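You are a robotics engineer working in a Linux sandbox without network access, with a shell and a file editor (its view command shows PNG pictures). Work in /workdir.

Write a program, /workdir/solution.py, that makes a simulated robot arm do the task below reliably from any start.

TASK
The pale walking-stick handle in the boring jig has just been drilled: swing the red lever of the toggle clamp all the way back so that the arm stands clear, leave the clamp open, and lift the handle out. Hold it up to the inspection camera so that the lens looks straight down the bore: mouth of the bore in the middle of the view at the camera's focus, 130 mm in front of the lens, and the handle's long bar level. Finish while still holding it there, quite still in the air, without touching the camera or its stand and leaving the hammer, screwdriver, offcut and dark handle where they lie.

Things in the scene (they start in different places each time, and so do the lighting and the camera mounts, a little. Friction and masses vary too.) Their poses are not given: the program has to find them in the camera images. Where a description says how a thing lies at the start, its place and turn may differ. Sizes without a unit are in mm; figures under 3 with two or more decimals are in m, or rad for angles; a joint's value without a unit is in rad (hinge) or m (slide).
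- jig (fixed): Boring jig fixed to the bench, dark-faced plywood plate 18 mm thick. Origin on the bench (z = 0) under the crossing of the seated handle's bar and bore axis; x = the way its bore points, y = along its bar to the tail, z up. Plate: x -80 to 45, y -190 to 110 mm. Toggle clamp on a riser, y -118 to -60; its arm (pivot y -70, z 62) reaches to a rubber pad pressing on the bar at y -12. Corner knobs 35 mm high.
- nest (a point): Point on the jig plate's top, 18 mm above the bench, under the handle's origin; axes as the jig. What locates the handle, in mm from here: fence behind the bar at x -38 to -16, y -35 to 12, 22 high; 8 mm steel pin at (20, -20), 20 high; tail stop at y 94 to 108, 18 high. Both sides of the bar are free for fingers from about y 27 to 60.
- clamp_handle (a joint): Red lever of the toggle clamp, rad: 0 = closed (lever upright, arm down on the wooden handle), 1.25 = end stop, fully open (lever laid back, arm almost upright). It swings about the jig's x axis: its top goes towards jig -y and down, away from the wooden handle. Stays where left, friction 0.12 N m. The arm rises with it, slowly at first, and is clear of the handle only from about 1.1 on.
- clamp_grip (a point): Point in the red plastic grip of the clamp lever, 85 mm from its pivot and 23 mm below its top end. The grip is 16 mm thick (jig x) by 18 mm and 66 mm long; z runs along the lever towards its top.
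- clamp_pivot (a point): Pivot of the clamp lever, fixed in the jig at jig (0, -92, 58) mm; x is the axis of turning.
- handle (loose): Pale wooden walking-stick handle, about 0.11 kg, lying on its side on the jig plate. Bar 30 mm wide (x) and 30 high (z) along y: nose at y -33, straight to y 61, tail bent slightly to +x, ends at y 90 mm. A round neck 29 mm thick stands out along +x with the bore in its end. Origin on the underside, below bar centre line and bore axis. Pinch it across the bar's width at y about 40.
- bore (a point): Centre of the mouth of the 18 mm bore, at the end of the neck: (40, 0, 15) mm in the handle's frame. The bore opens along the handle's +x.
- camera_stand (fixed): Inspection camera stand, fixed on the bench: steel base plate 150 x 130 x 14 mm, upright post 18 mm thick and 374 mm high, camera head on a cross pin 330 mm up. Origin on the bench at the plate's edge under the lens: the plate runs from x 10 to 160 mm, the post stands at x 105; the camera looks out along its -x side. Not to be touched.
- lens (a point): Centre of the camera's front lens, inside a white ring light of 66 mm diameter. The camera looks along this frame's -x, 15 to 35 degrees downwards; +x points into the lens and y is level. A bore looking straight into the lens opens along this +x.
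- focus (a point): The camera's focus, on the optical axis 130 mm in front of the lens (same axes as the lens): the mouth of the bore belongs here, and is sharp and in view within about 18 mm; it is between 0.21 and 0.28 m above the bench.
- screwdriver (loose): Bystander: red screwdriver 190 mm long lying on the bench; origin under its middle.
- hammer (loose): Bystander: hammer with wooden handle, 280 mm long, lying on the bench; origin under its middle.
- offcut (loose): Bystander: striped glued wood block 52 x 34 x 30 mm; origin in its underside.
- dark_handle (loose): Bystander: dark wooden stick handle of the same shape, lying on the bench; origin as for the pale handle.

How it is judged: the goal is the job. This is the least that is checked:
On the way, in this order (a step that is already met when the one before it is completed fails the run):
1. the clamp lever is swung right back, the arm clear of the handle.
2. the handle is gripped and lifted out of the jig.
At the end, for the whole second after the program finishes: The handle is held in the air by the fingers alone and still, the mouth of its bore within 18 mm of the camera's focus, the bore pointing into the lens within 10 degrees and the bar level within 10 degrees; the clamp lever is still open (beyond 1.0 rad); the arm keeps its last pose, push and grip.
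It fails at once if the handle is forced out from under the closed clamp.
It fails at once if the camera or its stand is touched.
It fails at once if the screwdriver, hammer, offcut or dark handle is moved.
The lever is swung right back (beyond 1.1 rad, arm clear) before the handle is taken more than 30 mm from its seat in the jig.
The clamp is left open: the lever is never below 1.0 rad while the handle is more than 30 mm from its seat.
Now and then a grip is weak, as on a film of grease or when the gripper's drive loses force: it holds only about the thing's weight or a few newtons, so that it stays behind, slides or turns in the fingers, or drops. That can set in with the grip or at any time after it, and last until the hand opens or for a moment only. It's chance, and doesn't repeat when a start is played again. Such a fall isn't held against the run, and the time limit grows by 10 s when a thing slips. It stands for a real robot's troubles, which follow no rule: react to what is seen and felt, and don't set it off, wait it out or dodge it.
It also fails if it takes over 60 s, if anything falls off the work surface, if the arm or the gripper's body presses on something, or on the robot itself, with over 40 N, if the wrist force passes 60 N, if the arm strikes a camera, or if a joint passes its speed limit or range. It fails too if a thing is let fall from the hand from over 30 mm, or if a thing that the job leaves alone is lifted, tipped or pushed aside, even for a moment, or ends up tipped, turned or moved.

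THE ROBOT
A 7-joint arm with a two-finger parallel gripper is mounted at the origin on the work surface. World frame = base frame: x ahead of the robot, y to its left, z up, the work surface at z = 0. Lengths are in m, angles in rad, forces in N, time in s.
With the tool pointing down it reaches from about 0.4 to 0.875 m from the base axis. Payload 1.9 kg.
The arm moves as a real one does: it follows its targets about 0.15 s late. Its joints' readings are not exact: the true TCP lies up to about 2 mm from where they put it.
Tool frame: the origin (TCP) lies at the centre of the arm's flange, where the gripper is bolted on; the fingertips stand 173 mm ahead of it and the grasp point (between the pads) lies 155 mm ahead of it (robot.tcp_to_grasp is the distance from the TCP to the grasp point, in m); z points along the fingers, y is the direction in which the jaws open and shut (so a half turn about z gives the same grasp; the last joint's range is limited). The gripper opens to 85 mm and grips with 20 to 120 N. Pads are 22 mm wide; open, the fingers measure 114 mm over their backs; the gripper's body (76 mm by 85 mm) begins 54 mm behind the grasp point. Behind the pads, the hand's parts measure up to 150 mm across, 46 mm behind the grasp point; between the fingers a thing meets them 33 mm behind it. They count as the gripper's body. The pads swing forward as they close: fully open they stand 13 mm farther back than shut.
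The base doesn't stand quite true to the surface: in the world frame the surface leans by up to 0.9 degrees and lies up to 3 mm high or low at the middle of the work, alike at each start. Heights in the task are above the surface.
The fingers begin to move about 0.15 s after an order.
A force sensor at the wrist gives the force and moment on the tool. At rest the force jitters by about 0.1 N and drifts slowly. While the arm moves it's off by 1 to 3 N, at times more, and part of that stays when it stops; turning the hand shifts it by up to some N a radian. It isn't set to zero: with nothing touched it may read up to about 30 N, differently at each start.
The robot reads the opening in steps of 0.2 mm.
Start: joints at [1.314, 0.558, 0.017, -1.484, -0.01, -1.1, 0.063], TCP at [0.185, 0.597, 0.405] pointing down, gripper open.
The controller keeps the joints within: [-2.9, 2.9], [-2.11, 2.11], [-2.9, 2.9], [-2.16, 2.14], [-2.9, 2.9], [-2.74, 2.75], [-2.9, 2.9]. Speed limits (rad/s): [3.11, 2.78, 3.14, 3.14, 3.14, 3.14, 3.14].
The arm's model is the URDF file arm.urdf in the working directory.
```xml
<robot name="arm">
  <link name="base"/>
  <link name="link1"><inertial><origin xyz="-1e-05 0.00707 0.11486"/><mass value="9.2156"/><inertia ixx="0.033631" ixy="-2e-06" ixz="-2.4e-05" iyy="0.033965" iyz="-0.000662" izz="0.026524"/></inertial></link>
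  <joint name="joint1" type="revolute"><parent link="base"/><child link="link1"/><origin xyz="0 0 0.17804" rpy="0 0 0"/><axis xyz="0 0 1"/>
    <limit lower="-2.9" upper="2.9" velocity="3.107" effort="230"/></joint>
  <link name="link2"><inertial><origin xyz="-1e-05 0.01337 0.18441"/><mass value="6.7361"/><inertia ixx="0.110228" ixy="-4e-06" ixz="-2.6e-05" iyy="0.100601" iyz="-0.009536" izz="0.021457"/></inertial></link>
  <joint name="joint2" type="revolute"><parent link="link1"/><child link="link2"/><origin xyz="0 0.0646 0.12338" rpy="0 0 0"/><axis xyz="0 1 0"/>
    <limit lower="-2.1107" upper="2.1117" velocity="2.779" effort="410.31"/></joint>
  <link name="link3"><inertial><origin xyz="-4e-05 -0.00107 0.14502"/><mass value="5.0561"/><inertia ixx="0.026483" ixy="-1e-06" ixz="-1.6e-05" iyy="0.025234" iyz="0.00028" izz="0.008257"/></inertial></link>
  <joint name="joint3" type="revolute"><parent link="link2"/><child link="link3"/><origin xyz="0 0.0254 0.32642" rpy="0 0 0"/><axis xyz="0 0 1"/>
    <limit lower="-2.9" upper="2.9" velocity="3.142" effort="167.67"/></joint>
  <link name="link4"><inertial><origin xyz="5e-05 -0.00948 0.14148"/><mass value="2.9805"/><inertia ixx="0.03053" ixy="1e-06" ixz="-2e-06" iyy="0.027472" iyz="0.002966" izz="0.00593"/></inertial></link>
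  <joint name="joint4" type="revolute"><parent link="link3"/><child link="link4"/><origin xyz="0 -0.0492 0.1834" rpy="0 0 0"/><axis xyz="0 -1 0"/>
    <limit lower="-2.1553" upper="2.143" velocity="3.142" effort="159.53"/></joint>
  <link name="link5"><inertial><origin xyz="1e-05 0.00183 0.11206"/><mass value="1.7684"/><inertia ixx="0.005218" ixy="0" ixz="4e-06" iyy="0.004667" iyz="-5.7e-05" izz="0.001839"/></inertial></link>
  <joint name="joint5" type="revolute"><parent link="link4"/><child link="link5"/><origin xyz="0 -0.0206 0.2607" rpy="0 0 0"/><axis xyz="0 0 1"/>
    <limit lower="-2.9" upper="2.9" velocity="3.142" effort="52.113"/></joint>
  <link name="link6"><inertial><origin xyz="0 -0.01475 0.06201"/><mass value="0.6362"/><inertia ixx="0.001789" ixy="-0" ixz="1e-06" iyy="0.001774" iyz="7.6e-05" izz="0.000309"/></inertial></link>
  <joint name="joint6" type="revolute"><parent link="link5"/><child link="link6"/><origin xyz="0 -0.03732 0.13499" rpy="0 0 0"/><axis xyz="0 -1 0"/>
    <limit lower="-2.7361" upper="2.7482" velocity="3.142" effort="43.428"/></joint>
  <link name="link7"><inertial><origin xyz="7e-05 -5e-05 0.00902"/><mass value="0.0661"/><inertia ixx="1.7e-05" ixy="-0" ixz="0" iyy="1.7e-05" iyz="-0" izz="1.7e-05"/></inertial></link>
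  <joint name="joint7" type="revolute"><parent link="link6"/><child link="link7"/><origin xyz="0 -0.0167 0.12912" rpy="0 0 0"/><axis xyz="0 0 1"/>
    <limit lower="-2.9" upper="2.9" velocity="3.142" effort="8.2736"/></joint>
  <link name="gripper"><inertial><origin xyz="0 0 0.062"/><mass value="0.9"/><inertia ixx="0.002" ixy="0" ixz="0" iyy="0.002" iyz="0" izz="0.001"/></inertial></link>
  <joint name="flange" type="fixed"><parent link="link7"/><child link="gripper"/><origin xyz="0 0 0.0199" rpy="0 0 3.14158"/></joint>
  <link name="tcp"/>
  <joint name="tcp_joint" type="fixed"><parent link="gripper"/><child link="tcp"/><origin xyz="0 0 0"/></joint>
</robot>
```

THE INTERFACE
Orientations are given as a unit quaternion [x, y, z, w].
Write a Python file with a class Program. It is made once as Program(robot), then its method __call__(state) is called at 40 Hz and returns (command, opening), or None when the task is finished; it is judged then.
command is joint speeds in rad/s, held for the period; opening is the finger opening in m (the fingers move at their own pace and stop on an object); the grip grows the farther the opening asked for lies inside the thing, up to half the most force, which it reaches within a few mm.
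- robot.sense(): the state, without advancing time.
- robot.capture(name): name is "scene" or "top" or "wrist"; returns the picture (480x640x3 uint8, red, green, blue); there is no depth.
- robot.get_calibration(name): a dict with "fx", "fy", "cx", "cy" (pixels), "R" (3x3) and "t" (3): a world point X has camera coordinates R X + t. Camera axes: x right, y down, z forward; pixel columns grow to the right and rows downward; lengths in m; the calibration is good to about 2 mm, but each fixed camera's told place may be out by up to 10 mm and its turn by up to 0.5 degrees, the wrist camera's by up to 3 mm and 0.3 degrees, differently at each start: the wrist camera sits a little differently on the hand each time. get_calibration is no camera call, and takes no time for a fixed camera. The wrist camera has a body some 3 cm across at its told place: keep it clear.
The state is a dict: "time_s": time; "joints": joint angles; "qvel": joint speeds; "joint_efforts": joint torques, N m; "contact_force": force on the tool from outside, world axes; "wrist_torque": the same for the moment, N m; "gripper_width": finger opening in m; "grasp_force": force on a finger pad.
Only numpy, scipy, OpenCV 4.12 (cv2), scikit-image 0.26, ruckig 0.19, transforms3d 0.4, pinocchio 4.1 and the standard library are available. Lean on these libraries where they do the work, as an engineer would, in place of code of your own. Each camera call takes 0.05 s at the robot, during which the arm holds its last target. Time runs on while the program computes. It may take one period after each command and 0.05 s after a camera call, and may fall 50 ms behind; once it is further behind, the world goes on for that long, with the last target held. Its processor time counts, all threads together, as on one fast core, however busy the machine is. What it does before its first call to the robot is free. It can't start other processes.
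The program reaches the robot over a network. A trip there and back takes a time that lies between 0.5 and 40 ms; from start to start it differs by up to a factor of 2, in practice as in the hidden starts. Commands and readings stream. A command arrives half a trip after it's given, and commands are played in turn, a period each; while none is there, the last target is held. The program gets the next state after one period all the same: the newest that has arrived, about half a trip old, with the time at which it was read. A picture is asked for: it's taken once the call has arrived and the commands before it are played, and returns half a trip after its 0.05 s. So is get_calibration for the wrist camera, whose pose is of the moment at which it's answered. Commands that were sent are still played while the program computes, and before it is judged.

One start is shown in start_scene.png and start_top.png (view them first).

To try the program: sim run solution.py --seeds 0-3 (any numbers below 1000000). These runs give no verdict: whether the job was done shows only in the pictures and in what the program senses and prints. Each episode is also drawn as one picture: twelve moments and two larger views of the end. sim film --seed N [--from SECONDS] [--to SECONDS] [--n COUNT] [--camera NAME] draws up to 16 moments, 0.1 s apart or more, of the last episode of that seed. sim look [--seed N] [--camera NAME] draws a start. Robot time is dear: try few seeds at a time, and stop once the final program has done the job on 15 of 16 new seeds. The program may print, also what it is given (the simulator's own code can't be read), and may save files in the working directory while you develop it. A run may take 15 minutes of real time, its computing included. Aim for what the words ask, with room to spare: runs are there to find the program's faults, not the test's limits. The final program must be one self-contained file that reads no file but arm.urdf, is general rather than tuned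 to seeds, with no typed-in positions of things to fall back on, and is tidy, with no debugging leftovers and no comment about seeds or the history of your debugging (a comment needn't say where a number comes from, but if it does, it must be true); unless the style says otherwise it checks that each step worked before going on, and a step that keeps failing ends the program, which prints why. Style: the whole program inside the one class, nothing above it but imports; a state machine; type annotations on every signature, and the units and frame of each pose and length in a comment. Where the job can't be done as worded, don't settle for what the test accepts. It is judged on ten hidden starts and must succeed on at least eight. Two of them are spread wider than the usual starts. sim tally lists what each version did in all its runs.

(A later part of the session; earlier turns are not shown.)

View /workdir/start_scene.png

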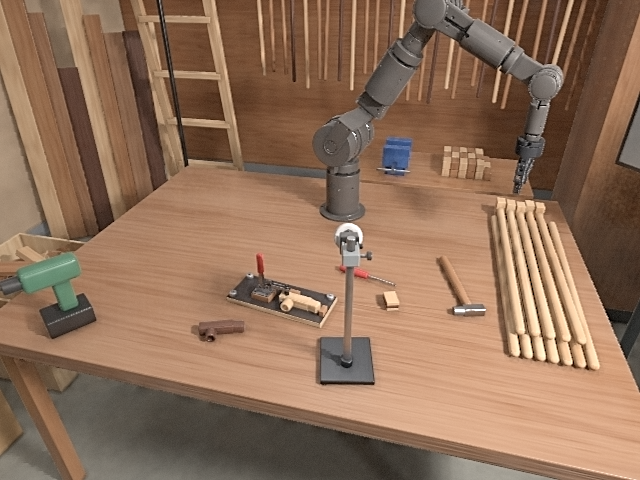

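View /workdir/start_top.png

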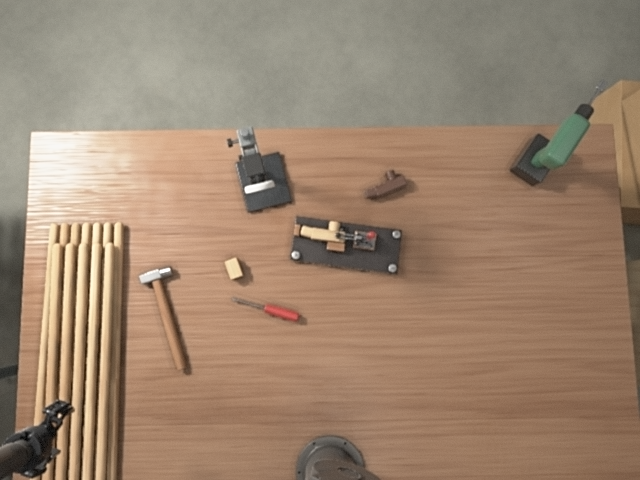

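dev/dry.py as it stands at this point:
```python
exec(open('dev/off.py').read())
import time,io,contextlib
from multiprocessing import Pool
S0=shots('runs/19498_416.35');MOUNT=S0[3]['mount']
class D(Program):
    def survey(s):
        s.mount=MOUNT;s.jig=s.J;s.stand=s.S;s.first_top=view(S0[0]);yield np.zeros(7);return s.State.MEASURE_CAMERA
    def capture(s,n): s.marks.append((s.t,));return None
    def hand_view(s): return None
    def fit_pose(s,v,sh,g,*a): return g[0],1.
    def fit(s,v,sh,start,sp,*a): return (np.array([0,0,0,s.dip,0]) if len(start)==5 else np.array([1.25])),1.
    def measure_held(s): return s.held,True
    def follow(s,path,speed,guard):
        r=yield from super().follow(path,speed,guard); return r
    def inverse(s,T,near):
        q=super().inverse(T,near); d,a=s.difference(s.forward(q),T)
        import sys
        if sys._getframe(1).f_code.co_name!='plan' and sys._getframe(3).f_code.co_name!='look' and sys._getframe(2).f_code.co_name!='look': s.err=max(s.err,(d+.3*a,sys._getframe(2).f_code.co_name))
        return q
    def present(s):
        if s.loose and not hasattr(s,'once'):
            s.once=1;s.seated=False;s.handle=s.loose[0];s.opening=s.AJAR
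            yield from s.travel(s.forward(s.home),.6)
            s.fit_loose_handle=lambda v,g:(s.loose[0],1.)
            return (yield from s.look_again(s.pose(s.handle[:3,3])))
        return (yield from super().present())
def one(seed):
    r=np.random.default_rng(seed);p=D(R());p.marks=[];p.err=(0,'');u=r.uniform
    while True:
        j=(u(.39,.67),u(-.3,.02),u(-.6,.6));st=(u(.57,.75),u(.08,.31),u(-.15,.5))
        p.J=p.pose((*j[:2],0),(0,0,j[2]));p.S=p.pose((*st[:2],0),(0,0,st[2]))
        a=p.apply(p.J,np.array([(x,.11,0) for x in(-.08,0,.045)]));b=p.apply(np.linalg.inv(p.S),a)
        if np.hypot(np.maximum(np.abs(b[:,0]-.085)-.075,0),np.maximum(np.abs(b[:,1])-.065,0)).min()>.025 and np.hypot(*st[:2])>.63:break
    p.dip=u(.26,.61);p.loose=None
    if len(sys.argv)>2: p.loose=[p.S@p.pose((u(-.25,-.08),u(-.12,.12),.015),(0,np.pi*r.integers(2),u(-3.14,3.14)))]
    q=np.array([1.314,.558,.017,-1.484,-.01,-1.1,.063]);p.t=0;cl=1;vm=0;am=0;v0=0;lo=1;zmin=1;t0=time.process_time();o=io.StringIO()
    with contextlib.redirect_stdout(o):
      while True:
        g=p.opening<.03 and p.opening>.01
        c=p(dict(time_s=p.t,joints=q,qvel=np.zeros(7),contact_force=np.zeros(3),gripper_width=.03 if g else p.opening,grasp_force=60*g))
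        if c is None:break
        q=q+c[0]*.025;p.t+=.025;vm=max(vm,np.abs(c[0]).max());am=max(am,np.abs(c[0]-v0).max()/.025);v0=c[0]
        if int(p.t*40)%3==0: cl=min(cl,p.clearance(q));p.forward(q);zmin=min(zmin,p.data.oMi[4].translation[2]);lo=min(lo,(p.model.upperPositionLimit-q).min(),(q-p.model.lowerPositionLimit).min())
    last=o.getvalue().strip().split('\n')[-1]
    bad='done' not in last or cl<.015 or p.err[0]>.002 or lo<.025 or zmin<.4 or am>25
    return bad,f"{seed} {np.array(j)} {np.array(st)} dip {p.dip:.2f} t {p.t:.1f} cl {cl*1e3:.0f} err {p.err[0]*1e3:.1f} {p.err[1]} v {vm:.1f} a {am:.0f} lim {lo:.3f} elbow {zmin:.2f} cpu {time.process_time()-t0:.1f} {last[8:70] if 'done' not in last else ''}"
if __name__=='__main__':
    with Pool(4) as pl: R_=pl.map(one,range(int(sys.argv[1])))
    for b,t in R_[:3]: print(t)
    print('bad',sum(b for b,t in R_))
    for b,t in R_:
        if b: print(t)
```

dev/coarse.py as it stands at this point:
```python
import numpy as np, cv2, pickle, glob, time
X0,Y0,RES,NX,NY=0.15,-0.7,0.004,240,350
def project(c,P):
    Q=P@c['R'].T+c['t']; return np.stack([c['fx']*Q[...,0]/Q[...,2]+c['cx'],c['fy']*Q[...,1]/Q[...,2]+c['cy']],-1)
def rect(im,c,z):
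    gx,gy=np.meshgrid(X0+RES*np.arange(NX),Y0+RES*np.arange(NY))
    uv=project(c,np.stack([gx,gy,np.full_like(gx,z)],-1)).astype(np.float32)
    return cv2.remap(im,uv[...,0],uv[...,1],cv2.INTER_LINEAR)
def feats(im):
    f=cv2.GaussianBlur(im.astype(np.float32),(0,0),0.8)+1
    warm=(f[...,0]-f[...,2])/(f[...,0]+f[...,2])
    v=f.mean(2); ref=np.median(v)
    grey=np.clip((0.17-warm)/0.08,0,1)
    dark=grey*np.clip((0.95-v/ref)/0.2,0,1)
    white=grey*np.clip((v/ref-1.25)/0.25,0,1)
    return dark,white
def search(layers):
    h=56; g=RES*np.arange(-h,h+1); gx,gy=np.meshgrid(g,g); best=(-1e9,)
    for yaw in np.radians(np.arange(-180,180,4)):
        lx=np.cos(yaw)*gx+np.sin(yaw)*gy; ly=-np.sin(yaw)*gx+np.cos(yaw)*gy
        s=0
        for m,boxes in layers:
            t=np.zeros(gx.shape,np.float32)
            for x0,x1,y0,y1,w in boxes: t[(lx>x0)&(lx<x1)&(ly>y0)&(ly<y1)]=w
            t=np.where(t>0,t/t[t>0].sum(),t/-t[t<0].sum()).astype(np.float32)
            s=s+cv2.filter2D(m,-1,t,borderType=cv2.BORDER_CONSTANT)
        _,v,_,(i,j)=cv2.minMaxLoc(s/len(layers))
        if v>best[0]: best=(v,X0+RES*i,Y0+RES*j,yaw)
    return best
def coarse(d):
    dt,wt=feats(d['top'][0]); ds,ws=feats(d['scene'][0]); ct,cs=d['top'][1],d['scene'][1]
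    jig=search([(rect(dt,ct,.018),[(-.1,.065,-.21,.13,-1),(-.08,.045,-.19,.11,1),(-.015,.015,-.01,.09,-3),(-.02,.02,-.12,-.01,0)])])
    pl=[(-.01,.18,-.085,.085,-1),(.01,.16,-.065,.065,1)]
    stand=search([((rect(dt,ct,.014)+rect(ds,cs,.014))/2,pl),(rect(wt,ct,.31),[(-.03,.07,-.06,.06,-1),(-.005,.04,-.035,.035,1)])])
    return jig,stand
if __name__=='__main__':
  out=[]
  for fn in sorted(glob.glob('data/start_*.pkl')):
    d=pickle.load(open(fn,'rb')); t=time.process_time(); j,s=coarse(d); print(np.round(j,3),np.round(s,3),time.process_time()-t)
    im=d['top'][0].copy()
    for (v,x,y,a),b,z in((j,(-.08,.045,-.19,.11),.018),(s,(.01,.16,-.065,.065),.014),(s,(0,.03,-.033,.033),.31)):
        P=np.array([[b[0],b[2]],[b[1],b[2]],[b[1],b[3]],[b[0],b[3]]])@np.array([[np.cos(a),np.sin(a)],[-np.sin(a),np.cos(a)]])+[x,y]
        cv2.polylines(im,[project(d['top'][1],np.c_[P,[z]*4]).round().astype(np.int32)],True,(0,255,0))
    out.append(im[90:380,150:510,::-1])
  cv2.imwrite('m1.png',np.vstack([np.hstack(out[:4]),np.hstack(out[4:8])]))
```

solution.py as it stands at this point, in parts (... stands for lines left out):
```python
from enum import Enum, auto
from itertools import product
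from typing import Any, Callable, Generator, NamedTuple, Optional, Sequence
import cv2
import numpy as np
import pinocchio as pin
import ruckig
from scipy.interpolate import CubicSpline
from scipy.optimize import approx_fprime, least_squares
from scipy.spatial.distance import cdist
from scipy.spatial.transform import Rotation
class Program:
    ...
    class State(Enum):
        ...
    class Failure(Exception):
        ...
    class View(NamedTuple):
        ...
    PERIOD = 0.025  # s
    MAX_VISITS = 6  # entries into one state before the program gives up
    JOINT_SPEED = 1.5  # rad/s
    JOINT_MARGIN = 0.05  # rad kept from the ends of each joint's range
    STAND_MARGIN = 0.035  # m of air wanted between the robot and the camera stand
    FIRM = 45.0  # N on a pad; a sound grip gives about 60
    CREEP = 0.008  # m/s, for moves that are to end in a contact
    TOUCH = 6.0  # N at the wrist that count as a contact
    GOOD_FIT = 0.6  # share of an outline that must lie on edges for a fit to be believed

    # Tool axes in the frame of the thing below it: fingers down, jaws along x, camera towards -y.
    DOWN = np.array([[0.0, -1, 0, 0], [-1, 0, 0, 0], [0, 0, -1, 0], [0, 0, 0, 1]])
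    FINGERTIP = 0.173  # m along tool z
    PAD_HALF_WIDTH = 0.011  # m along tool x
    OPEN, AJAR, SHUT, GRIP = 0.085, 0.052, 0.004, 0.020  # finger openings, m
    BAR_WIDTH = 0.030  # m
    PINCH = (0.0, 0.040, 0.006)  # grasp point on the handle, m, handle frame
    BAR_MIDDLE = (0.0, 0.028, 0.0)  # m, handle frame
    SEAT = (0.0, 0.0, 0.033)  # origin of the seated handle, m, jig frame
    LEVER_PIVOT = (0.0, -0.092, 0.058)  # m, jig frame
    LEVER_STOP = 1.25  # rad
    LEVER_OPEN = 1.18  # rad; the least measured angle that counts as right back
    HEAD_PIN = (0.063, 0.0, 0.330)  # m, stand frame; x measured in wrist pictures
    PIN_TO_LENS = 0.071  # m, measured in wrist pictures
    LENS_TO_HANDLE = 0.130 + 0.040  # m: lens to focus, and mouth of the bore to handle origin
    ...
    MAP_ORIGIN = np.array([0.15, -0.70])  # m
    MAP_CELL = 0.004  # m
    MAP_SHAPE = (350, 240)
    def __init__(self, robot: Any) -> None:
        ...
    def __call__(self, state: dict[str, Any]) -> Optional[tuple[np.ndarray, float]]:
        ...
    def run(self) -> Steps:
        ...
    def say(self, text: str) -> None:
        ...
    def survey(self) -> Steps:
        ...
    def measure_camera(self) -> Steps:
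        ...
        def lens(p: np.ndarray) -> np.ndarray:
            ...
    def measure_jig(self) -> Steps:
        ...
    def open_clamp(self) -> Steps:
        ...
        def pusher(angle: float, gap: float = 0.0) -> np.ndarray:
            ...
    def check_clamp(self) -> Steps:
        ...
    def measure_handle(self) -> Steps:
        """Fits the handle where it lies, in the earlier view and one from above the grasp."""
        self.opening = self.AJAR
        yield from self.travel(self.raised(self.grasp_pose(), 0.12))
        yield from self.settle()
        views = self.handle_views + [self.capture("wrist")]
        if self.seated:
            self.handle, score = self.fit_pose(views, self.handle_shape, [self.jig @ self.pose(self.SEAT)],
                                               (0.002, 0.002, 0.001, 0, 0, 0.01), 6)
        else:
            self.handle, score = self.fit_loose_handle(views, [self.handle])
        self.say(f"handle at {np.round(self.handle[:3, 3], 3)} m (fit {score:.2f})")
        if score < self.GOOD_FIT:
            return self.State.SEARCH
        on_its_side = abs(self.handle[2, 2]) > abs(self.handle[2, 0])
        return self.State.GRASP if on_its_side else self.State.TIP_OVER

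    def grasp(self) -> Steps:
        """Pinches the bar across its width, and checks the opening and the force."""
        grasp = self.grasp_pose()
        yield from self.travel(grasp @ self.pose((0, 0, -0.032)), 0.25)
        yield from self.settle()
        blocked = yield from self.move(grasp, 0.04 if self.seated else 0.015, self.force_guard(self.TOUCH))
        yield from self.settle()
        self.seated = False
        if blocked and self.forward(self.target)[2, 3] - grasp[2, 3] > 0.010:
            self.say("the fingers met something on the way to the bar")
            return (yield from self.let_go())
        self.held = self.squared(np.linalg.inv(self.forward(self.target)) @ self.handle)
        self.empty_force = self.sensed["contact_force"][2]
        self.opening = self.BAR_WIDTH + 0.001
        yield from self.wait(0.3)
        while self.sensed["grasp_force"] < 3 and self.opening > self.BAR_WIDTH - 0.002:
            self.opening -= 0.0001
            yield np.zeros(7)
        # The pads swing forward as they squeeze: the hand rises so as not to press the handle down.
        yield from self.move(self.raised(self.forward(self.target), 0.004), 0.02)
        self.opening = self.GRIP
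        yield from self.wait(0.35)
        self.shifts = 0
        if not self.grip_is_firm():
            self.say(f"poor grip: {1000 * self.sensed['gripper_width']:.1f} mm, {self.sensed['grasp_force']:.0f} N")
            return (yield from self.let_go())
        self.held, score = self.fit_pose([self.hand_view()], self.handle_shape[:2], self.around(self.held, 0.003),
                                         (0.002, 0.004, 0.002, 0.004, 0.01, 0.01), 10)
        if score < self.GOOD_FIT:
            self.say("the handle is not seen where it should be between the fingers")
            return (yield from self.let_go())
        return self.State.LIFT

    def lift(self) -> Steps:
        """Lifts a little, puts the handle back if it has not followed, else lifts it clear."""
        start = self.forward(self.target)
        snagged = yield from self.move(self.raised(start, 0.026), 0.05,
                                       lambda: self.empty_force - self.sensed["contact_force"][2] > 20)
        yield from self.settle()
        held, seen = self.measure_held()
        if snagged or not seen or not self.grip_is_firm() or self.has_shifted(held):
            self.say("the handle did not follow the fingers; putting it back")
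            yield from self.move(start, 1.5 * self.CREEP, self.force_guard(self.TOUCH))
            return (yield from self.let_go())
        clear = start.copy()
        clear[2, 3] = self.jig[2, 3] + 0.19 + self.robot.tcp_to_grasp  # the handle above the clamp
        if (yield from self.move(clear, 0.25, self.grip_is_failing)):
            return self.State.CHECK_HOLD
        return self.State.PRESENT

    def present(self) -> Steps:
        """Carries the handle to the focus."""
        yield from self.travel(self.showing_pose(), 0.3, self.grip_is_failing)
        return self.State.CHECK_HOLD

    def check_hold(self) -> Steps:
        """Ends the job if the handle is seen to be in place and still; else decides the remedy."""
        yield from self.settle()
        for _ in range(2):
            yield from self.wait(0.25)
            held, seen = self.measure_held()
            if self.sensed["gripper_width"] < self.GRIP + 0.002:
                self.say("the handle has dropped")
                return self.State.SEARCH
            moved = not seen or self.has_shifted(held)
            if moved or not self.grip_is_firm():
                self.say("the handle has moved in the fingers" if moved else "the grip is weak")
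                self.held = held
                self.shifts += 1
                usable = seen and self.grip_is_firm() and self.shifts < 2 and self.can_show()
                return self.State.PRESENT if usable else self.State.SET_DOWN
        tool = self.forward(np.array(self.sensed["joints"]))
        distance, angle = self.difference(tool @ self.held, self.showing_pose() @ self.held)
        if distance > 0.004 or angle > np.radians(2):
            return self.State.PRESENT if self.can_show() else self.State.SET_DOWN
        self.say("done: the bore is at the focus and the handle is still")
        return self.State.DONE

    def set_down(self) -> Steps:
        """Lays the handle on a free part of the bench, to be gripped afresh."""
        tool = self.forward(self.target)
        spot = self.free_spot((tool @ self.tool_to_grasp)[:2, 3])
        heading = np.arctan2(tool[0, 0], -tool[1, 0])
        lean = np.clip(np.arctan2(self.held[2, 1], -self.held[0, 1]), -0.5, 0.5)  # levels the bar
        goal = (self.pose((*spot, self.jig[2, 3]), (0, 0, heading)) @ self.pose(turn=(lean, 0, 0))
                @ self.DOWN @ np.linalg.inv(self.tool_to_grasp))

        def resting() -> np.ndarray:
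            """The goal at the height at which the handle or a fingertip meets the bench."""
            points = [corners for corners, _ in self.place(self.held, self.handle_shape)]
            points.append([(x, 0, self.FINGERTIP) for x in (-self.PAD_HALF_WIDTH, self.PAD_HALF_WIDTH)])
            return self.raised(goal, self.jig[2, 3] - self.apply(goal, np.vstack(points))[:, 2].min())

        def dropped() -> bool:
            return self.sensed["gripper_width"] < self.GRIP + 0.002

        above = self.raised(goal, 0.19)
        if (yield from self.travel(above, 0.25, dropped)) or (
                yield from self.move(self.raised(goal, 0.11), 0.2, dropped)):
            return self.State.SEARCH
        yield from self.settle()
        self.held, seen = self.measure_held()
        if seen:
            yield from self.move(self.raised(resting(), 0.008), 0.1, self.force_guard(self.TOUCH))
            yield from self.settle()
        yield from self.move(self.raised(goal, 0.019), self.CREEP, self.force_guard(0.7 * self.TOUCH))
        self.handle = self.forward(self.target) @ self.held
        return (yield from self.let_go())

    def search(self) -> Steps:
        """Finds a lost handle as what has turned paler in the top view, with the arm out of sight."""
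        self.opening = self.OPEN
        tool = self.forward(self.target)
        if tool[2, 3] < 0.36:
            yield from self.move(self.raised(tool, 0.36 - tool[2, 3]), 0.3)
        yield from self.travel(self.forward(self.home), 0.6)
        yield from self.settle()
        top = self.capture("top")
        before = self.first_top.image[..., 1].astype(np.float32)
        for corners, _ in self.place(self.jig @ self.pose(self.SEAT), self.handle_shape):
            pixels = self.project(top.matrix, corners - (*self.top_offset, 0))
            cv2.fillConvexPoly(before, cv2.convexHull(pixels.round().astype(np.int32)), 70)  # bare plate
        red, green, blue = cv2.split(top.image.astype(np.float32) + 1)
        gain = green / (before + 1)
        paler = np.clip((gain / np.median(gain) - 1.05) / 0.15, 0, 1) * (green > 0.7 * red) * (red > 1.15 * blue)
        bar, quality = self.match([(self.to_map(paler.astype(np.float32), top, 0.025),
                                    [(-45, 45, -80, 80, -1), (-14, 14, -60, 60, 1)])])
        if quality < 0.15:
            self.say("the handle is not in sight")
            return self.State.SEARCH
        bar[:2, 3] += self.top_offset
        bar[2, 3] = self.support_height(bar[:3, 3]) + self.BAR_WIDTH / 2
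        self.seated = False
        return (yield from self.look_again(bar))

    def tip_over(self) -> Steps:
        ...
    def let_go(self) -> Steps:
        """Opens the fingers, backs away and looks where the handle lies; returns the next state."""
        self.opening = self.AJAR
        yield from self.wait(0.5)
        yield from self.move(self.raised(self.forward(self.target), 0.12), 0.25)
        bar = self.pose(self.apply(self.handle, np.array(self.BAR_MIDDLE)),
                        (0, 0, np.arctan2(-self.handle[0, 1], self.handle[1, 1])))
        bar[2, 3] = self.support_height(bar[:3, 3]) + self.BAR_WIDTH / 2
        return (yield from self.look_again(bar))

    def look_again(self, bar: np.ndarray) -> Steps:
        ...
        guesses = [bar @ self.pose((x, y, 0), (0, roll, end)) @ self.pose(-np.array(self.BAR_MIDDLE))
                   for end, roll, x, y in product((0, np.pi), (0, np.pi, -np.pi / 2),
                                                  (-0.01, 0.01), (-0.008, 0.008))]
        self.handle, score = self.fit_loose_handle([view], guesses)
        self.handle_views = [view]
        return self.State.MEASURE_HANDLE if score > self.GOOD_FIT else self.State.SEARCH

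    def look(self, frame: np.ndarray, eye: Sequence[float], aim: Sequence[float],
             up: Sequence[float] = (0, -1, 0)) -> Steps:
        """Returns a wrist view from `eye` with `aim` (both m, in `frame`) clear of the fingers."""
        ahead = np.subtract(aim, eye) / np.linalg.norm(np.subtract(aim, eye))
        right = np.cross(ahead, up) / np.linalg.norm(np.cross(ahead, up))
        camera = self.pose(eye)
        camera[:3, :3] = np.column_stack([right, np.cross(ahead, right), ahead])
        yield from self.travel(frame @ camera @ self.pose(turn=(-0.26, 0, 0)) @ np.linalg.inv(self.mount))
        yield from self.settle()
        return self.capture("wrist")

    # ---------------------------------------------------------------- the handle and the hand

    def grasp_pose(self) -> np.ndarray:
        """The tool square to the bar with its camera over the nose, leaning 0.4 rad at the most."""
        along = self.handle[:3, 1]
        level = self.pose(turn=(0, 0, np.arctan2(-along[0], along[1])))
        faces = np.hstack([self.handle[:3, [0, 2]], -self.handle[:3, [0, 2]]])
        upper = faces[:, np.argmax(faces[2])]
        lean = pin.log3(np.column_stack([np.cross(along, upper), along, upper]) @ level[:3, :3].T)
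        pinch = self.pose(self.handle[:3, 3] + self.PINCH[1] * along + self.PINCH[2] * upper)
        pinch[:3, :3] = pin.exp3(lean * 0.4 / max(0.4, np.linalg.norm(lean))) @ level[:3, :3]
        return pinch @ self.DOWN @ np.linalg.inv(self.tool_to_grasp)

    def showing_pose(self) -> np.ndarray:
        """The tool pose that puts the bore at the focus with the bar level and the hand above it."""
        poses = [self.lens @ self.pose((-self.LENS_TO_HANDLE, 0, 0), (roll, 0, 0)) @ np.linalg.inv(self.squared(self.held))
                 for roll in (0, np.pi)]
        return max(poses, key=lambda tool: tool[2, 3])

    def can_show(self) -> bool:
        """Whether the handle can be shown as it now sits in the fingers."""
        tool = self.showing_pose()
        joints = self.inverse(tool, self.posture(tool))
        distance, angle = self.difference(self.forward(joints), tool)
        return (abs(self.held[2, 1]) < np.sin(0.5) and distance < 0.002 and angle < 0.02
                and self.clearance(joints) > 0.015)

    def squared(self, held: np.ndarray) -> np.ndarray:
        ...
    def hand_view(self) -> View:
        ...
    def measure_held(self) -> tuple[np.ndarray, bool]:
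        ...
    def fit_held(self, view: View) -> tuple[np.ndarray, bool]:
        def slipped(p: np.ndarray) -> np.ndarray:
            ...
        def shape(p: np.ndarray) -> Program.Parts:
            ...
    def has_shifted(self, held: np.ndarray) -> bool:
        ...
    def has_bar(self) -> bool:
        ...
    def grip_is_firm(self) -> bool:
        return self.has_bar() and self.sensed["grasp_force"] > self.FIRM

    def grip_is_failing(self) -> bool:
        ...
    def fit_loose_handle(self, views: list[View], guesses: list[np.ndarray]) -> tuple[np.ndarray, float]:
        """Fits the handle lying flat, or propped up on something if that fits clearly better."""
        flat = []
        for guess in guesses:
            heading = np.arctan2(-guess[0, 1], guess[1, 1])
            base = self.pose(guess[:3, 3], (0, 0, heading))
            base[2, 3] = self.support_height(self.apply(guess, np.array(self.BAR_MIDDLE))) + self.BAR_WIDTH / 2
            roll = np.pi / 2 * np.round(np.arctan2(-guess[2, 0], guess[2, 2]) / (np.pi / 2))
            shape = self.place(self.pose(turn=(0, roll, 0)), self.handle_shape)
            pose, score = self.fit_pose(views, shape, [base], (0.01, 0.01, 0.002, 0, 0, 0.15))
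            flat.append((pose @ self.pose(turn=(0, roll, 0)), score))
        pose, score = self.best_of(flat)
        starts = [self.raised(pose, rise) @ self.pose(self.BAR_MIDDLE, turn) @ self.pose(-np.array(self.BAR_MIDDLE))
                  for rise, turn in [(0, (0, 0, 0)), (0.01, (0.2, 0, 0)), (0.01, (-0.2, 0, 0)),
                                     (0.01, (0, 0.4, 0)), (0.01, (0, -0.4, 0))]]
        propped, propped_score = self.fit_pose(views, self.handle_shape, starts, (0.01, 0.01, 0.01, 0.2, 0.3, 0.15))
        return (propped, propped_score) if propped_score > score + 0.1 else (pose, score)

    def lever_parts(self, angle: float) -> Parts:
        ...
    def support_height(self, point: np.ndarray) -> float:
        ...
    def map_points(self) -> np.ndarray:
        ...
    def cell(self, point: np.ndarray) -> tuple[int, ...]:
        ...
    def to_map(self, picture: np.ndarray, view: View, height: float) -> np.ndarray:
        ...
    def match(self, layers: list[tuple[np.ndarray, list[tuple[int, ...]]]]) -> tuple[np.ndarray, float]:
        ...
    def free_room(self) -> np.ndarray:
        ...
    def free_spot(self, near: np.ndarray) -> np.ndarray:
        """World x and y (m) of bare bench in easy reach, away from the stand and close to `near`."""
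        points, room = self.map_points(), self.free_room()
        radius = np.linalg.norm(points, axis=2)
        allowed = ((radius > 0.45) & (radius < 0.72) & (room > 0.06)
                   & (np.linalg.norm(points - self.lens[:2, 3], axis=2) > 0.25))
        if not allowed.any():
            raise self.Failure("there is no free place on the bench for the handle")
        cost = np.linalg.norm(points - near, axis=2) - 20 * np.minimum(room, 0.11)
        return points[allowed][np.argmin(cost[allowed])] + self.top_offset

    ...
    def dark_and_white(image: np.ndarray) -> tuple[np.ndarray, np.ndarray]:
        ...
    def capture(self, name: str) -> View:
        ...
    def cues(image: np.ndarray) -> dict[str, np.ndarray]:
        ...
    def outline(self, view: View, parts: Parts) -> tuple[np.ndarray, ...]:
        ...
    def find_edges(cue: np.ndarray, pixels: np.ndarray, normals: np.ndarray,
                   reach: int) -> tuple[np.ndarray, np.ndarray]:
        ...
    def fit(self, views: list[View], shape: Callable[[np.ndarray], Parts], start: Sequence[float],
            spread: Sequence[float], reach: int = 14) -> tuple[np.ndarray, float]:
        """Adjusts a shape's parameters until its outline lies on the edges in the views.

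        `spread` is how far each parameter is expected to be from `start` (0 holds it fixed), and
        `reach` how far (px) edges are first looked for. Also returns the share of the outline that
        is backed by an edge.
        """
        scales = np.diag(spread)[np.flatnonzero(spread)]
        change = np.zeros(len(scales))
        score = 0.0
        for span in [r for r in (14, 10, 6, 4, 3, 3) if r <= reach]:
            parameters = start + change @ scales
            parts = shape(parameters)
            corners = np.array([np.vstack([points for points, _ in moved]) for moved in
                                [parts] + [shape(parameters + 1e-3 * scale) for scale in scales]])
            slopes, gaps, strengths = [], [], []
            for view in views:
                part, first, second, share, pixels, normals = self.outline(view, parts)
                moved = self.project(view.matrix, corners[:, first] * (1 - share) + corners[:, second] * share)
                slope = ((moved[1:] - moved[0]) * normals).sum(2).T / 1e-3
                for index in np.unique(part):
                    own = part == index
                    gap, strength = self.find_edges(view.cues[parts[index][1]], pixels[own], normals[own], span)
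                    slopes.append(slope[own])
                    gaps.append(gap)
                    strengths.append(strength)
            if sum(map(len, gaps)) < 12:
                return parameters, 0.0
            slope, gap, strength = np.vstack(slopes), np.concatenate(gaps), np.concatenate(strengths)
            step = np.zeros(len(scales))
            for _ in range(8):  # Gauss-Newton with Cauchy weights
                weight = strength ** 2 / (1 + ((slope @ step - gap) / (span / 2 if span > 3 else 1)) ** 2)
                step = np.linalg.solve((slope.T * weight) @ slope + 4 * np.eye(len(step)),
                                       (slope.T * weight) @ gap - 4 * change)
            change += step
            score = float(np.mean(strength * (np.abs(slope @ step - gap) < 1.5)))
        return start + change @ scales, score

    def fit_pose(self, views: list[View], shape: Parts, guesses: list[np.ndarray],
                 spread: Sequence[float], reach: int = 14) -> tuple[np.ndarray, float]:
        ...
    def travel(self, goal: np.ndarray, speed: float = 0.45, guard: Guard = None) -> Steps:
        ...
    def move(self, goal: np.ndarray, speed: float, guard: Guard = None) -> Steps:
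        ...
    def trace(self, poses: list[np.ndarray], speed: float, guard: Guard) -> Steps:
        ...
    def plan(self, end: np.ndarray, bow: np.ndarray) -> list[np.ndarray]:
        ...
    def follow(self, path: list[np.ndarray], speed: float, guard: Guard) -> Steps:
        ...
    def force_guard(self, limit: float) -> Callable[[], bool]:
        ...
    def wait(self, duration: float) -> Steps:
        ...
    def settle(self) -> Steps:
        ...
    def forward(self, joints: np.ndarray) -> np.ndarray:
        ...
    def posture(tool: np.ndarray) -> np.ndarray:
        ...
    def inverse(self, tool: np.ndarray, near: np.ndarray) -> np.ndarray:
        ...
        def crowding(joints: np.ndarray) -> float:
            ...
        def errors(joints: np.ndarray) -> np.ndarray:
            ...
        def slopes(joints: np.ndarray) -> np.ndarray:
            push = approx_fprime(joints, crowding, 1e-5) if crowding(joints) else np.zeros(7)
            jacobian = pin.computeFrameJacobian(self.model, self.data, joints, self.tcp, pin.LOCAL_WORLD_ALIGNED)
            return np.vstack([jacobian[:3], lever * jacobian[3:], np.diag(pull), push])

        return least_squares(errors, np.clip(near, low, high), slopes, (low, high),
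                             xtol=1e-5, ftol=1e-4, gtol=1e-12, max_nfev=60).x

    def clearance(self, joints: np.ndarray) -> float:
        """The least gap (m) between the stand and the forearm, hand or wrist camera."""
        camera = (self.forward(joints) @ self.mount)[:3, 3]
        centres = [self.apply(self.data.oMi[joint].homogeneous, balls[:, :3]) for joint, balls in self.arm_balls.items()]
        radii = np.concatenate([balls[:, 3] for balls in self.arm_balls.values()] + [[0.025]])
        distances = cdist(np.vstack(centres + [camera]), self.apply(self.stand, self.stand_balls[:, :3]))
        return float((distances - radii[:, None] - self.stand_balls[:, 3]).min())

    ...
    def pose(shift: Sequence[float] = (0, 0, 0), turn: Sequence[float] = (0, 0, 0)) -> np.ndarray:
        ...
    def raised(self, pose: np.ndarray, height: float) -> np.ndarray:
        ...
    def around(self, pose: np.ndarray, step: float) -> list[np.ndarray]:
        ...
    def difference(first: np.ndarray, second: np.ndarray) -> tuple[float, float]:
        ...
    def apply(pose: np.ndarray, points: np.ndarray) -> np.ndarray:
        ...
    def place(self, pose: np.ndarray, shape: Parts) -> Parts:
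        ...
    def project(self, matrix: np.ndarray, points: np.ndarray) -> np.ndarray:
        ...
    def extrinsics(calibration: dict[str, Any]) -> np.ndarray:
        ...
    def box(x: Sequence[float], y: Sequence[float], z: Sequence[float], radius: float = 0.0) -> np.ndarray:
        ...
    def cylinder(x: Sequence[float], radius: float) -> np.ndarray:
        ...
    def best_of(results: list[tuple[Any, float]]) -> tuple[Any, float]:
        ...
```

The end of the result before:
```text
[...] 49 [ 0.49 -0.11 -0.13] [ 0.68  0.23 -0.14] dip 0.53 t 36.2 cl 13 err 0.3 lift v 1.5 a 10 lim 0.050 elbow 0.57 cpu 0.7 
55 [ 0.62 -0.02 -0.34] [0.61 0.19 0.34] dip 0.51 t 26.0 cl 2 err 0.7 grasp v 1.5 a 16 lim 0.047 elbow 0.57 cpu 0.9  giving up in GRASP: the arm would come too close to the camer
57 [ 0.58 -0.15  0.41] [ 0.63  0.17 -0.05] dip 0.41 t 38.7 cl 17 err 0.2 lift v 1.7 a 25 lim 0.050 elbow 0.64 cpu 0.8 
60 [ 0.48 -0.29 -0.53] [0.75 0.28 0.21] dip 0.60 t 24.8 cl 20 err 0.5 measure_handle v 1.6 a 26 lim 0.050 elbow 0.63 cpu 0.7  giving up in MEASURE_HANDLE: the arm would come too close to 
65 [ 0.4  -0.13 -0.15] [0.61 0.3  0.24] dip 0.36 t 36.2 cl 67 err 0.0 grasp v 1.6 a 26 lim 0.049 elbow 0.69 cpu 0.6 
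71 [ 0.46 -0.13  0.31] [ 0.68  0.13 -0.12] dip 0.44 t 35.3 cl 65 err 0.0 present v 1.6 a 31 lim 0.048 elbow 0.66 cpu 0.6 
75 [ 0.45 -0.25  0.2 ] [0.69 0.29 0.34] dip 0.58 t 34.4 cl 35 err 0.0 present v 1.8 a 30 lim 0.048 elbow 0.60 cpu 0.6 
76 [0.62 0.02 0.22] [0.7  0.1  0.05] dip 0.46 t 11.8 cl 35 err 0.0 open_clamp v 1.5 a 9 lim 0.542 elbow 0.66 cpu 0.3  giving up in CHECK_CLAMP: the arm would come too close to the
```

```bash
cd /workdir; python - <<'E'
exec(open('dev/ed.py').read())
method('look','''
    def look(self, frame: np.ndarray, eye: Sequence[float], aim: Sequence[float],
             up: Sequence[float] = (0, -1, 0)) -> Steps:
        """Returns a wrist view of `aim` from `eye` (m, in `frame`), or from farther off the stand."""
        away = self.apply(frame, np.array(eye)) - (self.stand @ self.pose(self.HEAD_PIN))[:3, 3]
        away = frame[:3, :3].T @ (away * (1, 1, 0)) / np.linalg.norm(away[:2])
        for retreat in np.arange(0, 0.2, 0.04):  # m
            camera = self.pose(eye + retreat * away)
            ahead = (aim - camera[:3, 3]) / np.linalg.norm(aim - camera[:3, 3])
            right = np.cross(ahead, up) / np.linalg.norm(np.cross(ahead, up))
            camera[:3, :3] = np.column_stack([right, np.cross(ahead, right), ahead])
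            above_fingers = self.pose(turn=(-0.26, 0, 0))  # puts `aim` in the picture's upper half
            tool = frame @ camera @ above_fingers @ np.linalg.inv(self.mount)
            if self.room_at(tool) > 0.6 * self.STAND_MARGIN:
                break
        yield from self.travel(tool)
        yield from self.settle()
        return self.capture("wrist")

    def rise(self, guard: Guard = None) -> Steps:
        """Takes the grasp point straight up to carrying height; returns whether `guard` stopped it."""
        tool = self.forward(self.target)
        lack = self.jig[2, 3] + self.CARRY_HEIGHT - (tool @ self.tool_to_grasp)[2, 3]
        return lack > 0.02 and (yield from self.travel(self.raised(tool, lack), 0.25, guard))
''')
rep('''    def clearance(''','''    def room_at(self, tool: np.ndarray) -> float:
        """The clearance (m) from the stand that the arm would have at a tool pose."""
        return self.clearance(self.inverse(tool, self.posture(tool)))

    def clearance(''')
rep('''    BAR_WIDTH =''','''    CARRY_HEIGHT = 0.19  # m of the grasp point above the bench: clear of the open clamp
    BAR_WIDTH =''')
rep('''        yield from self.travel(self.raised(self.grasp_pose(), 0.12))
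        yield from self.settle()
        views = self.handle_views + [self.capture("wrist")]
''','''        views = self.handle_views + [(yield from self.look(self.bar_frame(), (0, -0.045, 0.26), (0, 0, 0)))]
''')
rep('''        bar = self.pose(self.apply(self.handle, np.array(self.BAR_MIDDLE)),
                        (0, 0, np.arctan2(-self.handle[0, 1], self.handle[1, 1])))
        bar[2, 3] = self.support_height(bar[:3, 3]) + self.BAR_WIDTH / 2
        return (yield from self.look_again(bar))
''','''        return (yield from self.look_again(self.bar_frame(self.handle)))
''')
rep("self.bar_frame()","self.bar_frame(self.handle)")
rep("yield from self.move(self.raised(self.forward(self.target), 0.12), 0.25)","yield from self.move(self.forward(self.target) @ self.pose((0, 0, -0.05)), 0.2)\n        yield from self.rise()")
method('grasp_pose','''
    def bar_frame(self, handle: np.ndarray) -> np.ndarray:
        """A level frame mid-bar, y towards the tail, at the height of a handle that lies flat there."""
        middle = self.apply(handle, np.array(self.BAR_MIDDLE))
        return self.pose((*middle[:2], self.support_height(middle) + self.BAR_WIDTH / 2),
                         (0, 0, np.arctan2(-handle[0, 1], handle[1, 1])))

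    def grasp_pose(self) -> np.ndarray:
        """The tool square to the bar with its camera over the nose, leaning 0.4 rad at the most."""
        along, level = self.handle[:3, 1], self.bar_frame(self.handle)[:3, :3]
        faces = np.hstack([self.handle[:3, [0, 2]], -self.handle[:3, [0, 2]]])
        upper = faces[:, np.argmax(faces[2])]
        tilt = pin.log3(np.column_stack([np.cross(along, upper), along, upper]) @ level.T)
        pinch = self.pose(self.handle[:3, 3] + self.PINCH_ALONG * along + self.PINCH_ABOVE * upper)
        pinch[:3, :3] = pin.exp3(tilt * 0.4 / max(0.4, np.linalg.norm(tilt))) @ level
        upright, *leaning = [pinch @ self.pose((0, 0, 0.007 * abs(lean)), (lean, 0, 0)) @ self.DOWN
                             @ np.linalg.inv(self.tool_to_grasp) for lean in (0, -0.3, 0.3)]
        by_the_clamp = np.linalg.norm(self.handle[:2, 3] - self.jig[:2, 3]) < 0.1
        if by_the_clamp or self.room_at(upright) > 0.6 * self.STAND_MARGIN:
            return upright
        return max([upright] + leaning, key=self.room_at)
''')
rep('''    PINCH = (0.0, 0.040, 0.006)  # grasp point on the handle, m, handle frame
''','''    PINCH_ALONG, PINCH_ABOVE = 0.040, 0.006  # grasp point, m: handle y, and above the bar's axis
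''')
method('lift','''
    def lift(self) -> Steps:
        """Lifts the handle a little, and puts it back if it does not follow the fingers."""
        def trouble() -> bool:
            return self.grip_is_failing() or self.empty_force - self.sensed["contact_force"][2] > 20

        start = self.forward(self.target)
        stopped = yield from self.move(self.raised(start, 0.026), 0.05, trouble)
        yield from self.settle()
        held, seen = self.measure_held()
        if not stopped and seen and self.grip_is_firm() and not self.has_shifted(held, self.held):
            return self.State.PRESENT
        self.say(f"the handle is not following the fingers ({self.sensed['grasp_force']:.0f} N)")
        if not self.hand_is_empty():
            yield from self.move(self.raised(start, -0.002), 1.5 * self.CREEP, self.force_guard(self.TOUCH))
        return (yield from self.let_go())
''')
method('present','''
    def present(self) -> Steps:
        """Carries the handle to the focus, stopping at once if the grip gives."""
        if not (yield from self.rise(self.grip_is_failing)):
            yield from self.travel(self.showing_pose(), 0.3, self.grip_is_failing)
        return self.State.CHECK_HOLD
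''')
method('check_hold','''
    def check_hold(self) -> Steps:
        """Ends the job if the handle is seen to be in place and still; else decides the remedy."""
        yield from self.settle()
        first, _ = self.measure_held()
        yield from self.wait(0.3)
        held, seen = self.measure_held()
        yield from self.wait(2 * self.PERIOD)
        if self.hand_is_empty():
            self.say("the handle has dropped")
            return self.State.SEARCH
        sliding = self.has_shifted(held, first, 0.5)
        if sliding or self.has_shifted(held, self.held):
            self.say("the handle has moved in the fingers")
            self.held = held
            self.shifts += 1
        if not seen or not self.grip_is_firm() or self.shifts > 1 or not self.can_show():
            self.say(f"the grip will not do ({self.sensed['grasp_force']:.0f} N); setting the handle down")
            return self.State.SET_DOWN
        tool = self.forward(np.array(self.sensed["joints"]))
        distance, angle = self.difference(tool @ self.held, self.showing_pose() @ self.held)
        if sliding or distance > 0.005 or angle > np.radians(2.5):
            return self.State.PRESENT
        self.say("done: the bore is at the focus and the handle is still")
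        return self.State.DONE
''')
method('has_shifted','''
    def has_shifted(self, held: np.ndarray, before: np.ndarray, strictness: float = 1.0) -> bool:
        """Whether two poses of the handle differ by over 3 mm or 3 degrees, times `strictness`."""
        distance, angle = self.difference(held, before)
        return distance > 0.003 * strictness or angle > np.radians(3) * strictness

    def hand_is_empty(self) -> bool:
        return self.sensed["gripper_width"] < self.GRIP + 0.002
''')
method('has_bar','#X')
rep("#X\n\n","")
rep("return self.has_bar() and self.sensed","return abs(self.sensed[\"gripper_width\"] - self.BAR_WIDTH) < 0.003 and self.sensed")
rep("distance < 0.002 and angle < 0.02\n                and self.clearance(joints) > 0.015)","distance < 0.004 and angle < 0.03\n                and self.clearance(joints) > 0.01)")
rep("distance, angle = self.difference(self.forward(joints), tool)","distance, angle = self.difference(self.forward(joints) @ self.held, tool @ self.held)")
rep("-0.5, 0.5)  # levels","-0.35, 0.35)  # levels")
rep('''        def dropped() -> bool:
            return self.sensed["gripper_width"] < self.GRIP + 0.002

        above = self.raised(goal, 0.19)
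        if (yield from self.travel(above, 0.25, dropped)) or (
                yield from self.move(self.raised(goal, 0.11), 0.2, dropped)):
            return self.State.SEARCH
''','''        if ((yield from self.rise(self.hand_is_empty))
                or (yield from self.travel(self.raised(goal, self.CARRY_HEIGHT), 0.25, self.hand_is_empty))
                or (yield from self.move(self.raised(goal, 0.10), 0.2, self.hand_is_empty))):
            return self.State.SEARCH
''')
rep('''        tool = self.forward(self.target)
        if tool[2, 3] < 0.36:
            yield from self.move(self.raised(tool, 0.36 - tool[2, 3]), 0.3)
''','''        yield from self.rise()
''')
rep('''        bar[2, 3] = self.support_height(bar[:3, 3]) + self.BAR_WIDTH / 2
        self.seated''','''        bar[2, 3] = self.support_height(bar[:3, 3]) + self.BAR_WIDTH / 2
        self.seated''')
rep('''            heading = np.arctan2(-guess[0, 1], guess[1, 1])
            base = self.pose(guess[:3, 3], (0, 0, heading))
            base[2, 3] = self.support_height(self.apply(guess, np.array(self.BAR_MIDDLE))) + self.BAR_WIDTH / 2
            roll = np.pi / 2 * np.round(np.arctan2(-guess[2, 0], guess[2, 2]) / (np.pi / 2))
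            shape = self.place(self.pose(turn=(0, roll, 0)), self.handle_shape)
            pose, score = self.fit_pose(views, shape, [base], (0.01, 0.01, 0.002, 0, 0, 0.15))
            flat.append((pose @ self.pose(turn=(0, roll, 0)), score))
''','''            roll = np.pi / 2 * np.round(np.arctan2(-guess[2, 0], guess[2, 2]) / (np.pi / 2))
            lying = self.pose(-np.array(self.BAR_MIDDLE), (0, roll, 0))  # in the bar's frame
            bar, score = self.fit_pose(views, self.place(lying, self.handle_shape), [self.bar_frame(guess)],
                                       (0.01, 0.01, 0.002, 0, 0, 0.15))
            flat.append((bar @ lying, score))
''')
rep("(room > 0.06)","(room > 0.08)")
rep('''            slopes, gaps, strengths = [], [], []
''','''            slopes, gaps, strengths, votes = [], [], [], []
''')
rep('''                    strengths.append(strength)
''','''                    strengths.append(strength)
                    votes.append(np.full(len(gap), min(1, 30 / len(gap))))  # a big part does not outvote a small
''')
rep("float(np.mean(strength * (np.abs(slope @ step - gap) < 1.5)))","float(np.average(strength * (np.abs(slope @ step - gap) < 1.5), weights=np.concatenate(votes)))")
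save()
E
export OMP_NUM_THREADS=1 OPENBLAS_NUM_THREADS=1; sed -i 's/am>25/am>40/' dev/dry.py; python dev/dry.py 160; python dev/dry.py 80 loose
python - <<'E'
exec(open('dev/off.py').read())
out=[]
for fn in sorted(glob.glob('data/start_*')):
    im,c=pickle.load(open(fn,'rb'))['top'];K=np.array([[c['fx'],0,c['cx'],0],[0,c['fy'],c['cy'],0],[0,0,1,0]])
    P.first_top=P.View(im,K@P.extrinsics(c),480,{});m=P.to_map(im,P.first_top,0).copy();r=P.free_room()
    m[r==0]=(0,0,255);m[r>.08,1]=200;m[r>.11,1]=255;P.lens=P.pose((.67,.2,.3));cv2.circle(m,[int(v) for v in P.cell(P.free_spot(np.array([.5,.2])))[::-1]],4,(255,0,0),-1);out.append(m)
mont(out,8)
E
```

View /workdir/m1.png

```text
0 [ 0.57 -0.21 -0.55] [0.57 0.27 0.44] dip 0.47 t 22.5 cl 58 err 0.1 present v 1.5 a 5 lim 0.050 elbow 0.65 cpu 0.4 
1 [ 0.53  0.   -0.43] [0.74 0.15 0.13] dip 0.55 t 21.5 cl 62 err 0.0 present v 1.5 a 5 lim 0.164 elbow 0.68 cpu 0.3 
2 [ 0.44 -0.28 -0.27] [ 0.69  0.21 -0.05] dip 0.41 t 23.5 cl 62 err 0.0 present v 1.5 a 4 lim 0.124 elbow 0.62 cpu 0.4 
bad 2
76 [0.62 0.02 0.22] [0.7  0.1  0.05] dip 0.46 t 21.6 cl 9 err 0.3 rise v 1.5 a 14 lim 0.084 elbow 0.66 cpu 0.5 
141 [ 0.6   0.02 -0.6 ] [0.6  0.2  0.24] dip 0.39 t 21.8 cl 9 err 0.4 grasp v 1.9 a 18 lim 0.037 elbow 0.65 cpu 0.4 
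0 [ 0.57 -0.21 -0.55] [0.57 0.27 0.44] dip 0.47 t 33.9 cl 34 err 0.1 present v 1.5 a 5 lim 0.050 elbow 0.65 cpu 0.7 
1 [ 0.53  0.   -0.43] [0.74 0.15 0.13] dip 0.55 t 33.7 cl 62 err 0.0 present v 1.5 a 5 lim 0.164 elbow 0.67 cpu 0.6 
2 [ 0.44 -0.28 -0.27] [ 0.69  0.21 -0.05] dip 0.41 t 36.8 cl 29 err 0.0 present v 1.8 a 27 lim 0.044 elbow 0.62 cpu 0.6 
bad 8
10 [ 0.58 -0.03 -0.09] [0.74 0.27 0.07] dip 0.46 t 36.8 cl 11 err 0.3 rise v 1.5 a 5 lim 0.205 elbow 0.58 cpu 0.7 
20 [ 0.47 -0.15 -0.45] [ 0.66  0.17 -0.1 ] dip 0.29 t 30.1 cl 36 err 0.5 rise v 1.7 a 31 lim 0.047 elbow 0.64 cpu 0.7  giving up in PRESENT: the arm would come too close to the cam
32 [ 0.43 -0.12 -0.15] [0.63 0.24 0.48] dip 0.60 t 35.9 cl 38 err 3.7 present v 1.8 a 29 lim 0.047 elbow 0.66 cpu 0.8 
36 [ 0.44 -0.17  0.47] [0.64 0.24 0.18] dip 0.45 t 33.9 cl 10 err 1.4 grasp_pose v 1.8 a 25 lim 0.049 elbow 0.67 cpu 0.7 
47 [ 0.6  -0.06 -0.04] [0.59 0.3  0.06] dip 0.33 t 33.7 cl 2 err 0.4 rise v 1.5 a 5 lim 0.182 elbow 0.65 cpu 0.6 
49 [ 0.49 -0.11 -0.13] [ 0.68  0.23 -0.14] dip 0.53 t 35.2 cl 13 err 0.3 rise v 1.5 a 11 lim 0.049 elbow 0.57 cpu 0.8 
60 [ 0.48 -0.29 -0.53] [0.75 0.28 0.21] dip 0.60 t 31.3 cl 31 err 0.6 rise v 1.7 a 26 lim 0.046 elbow 0.61 cpu 0.8  giving up in PRESENT: the arm would come too close to the cam
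76 [0.62 0.02 0.22] [0.7  0.1  0.05] dip 0.46 t 36.2 cl 0 err 0.5 grasp v 1.9 a 28 lim 0.050 elbow 0.52 cpu 1.0
```

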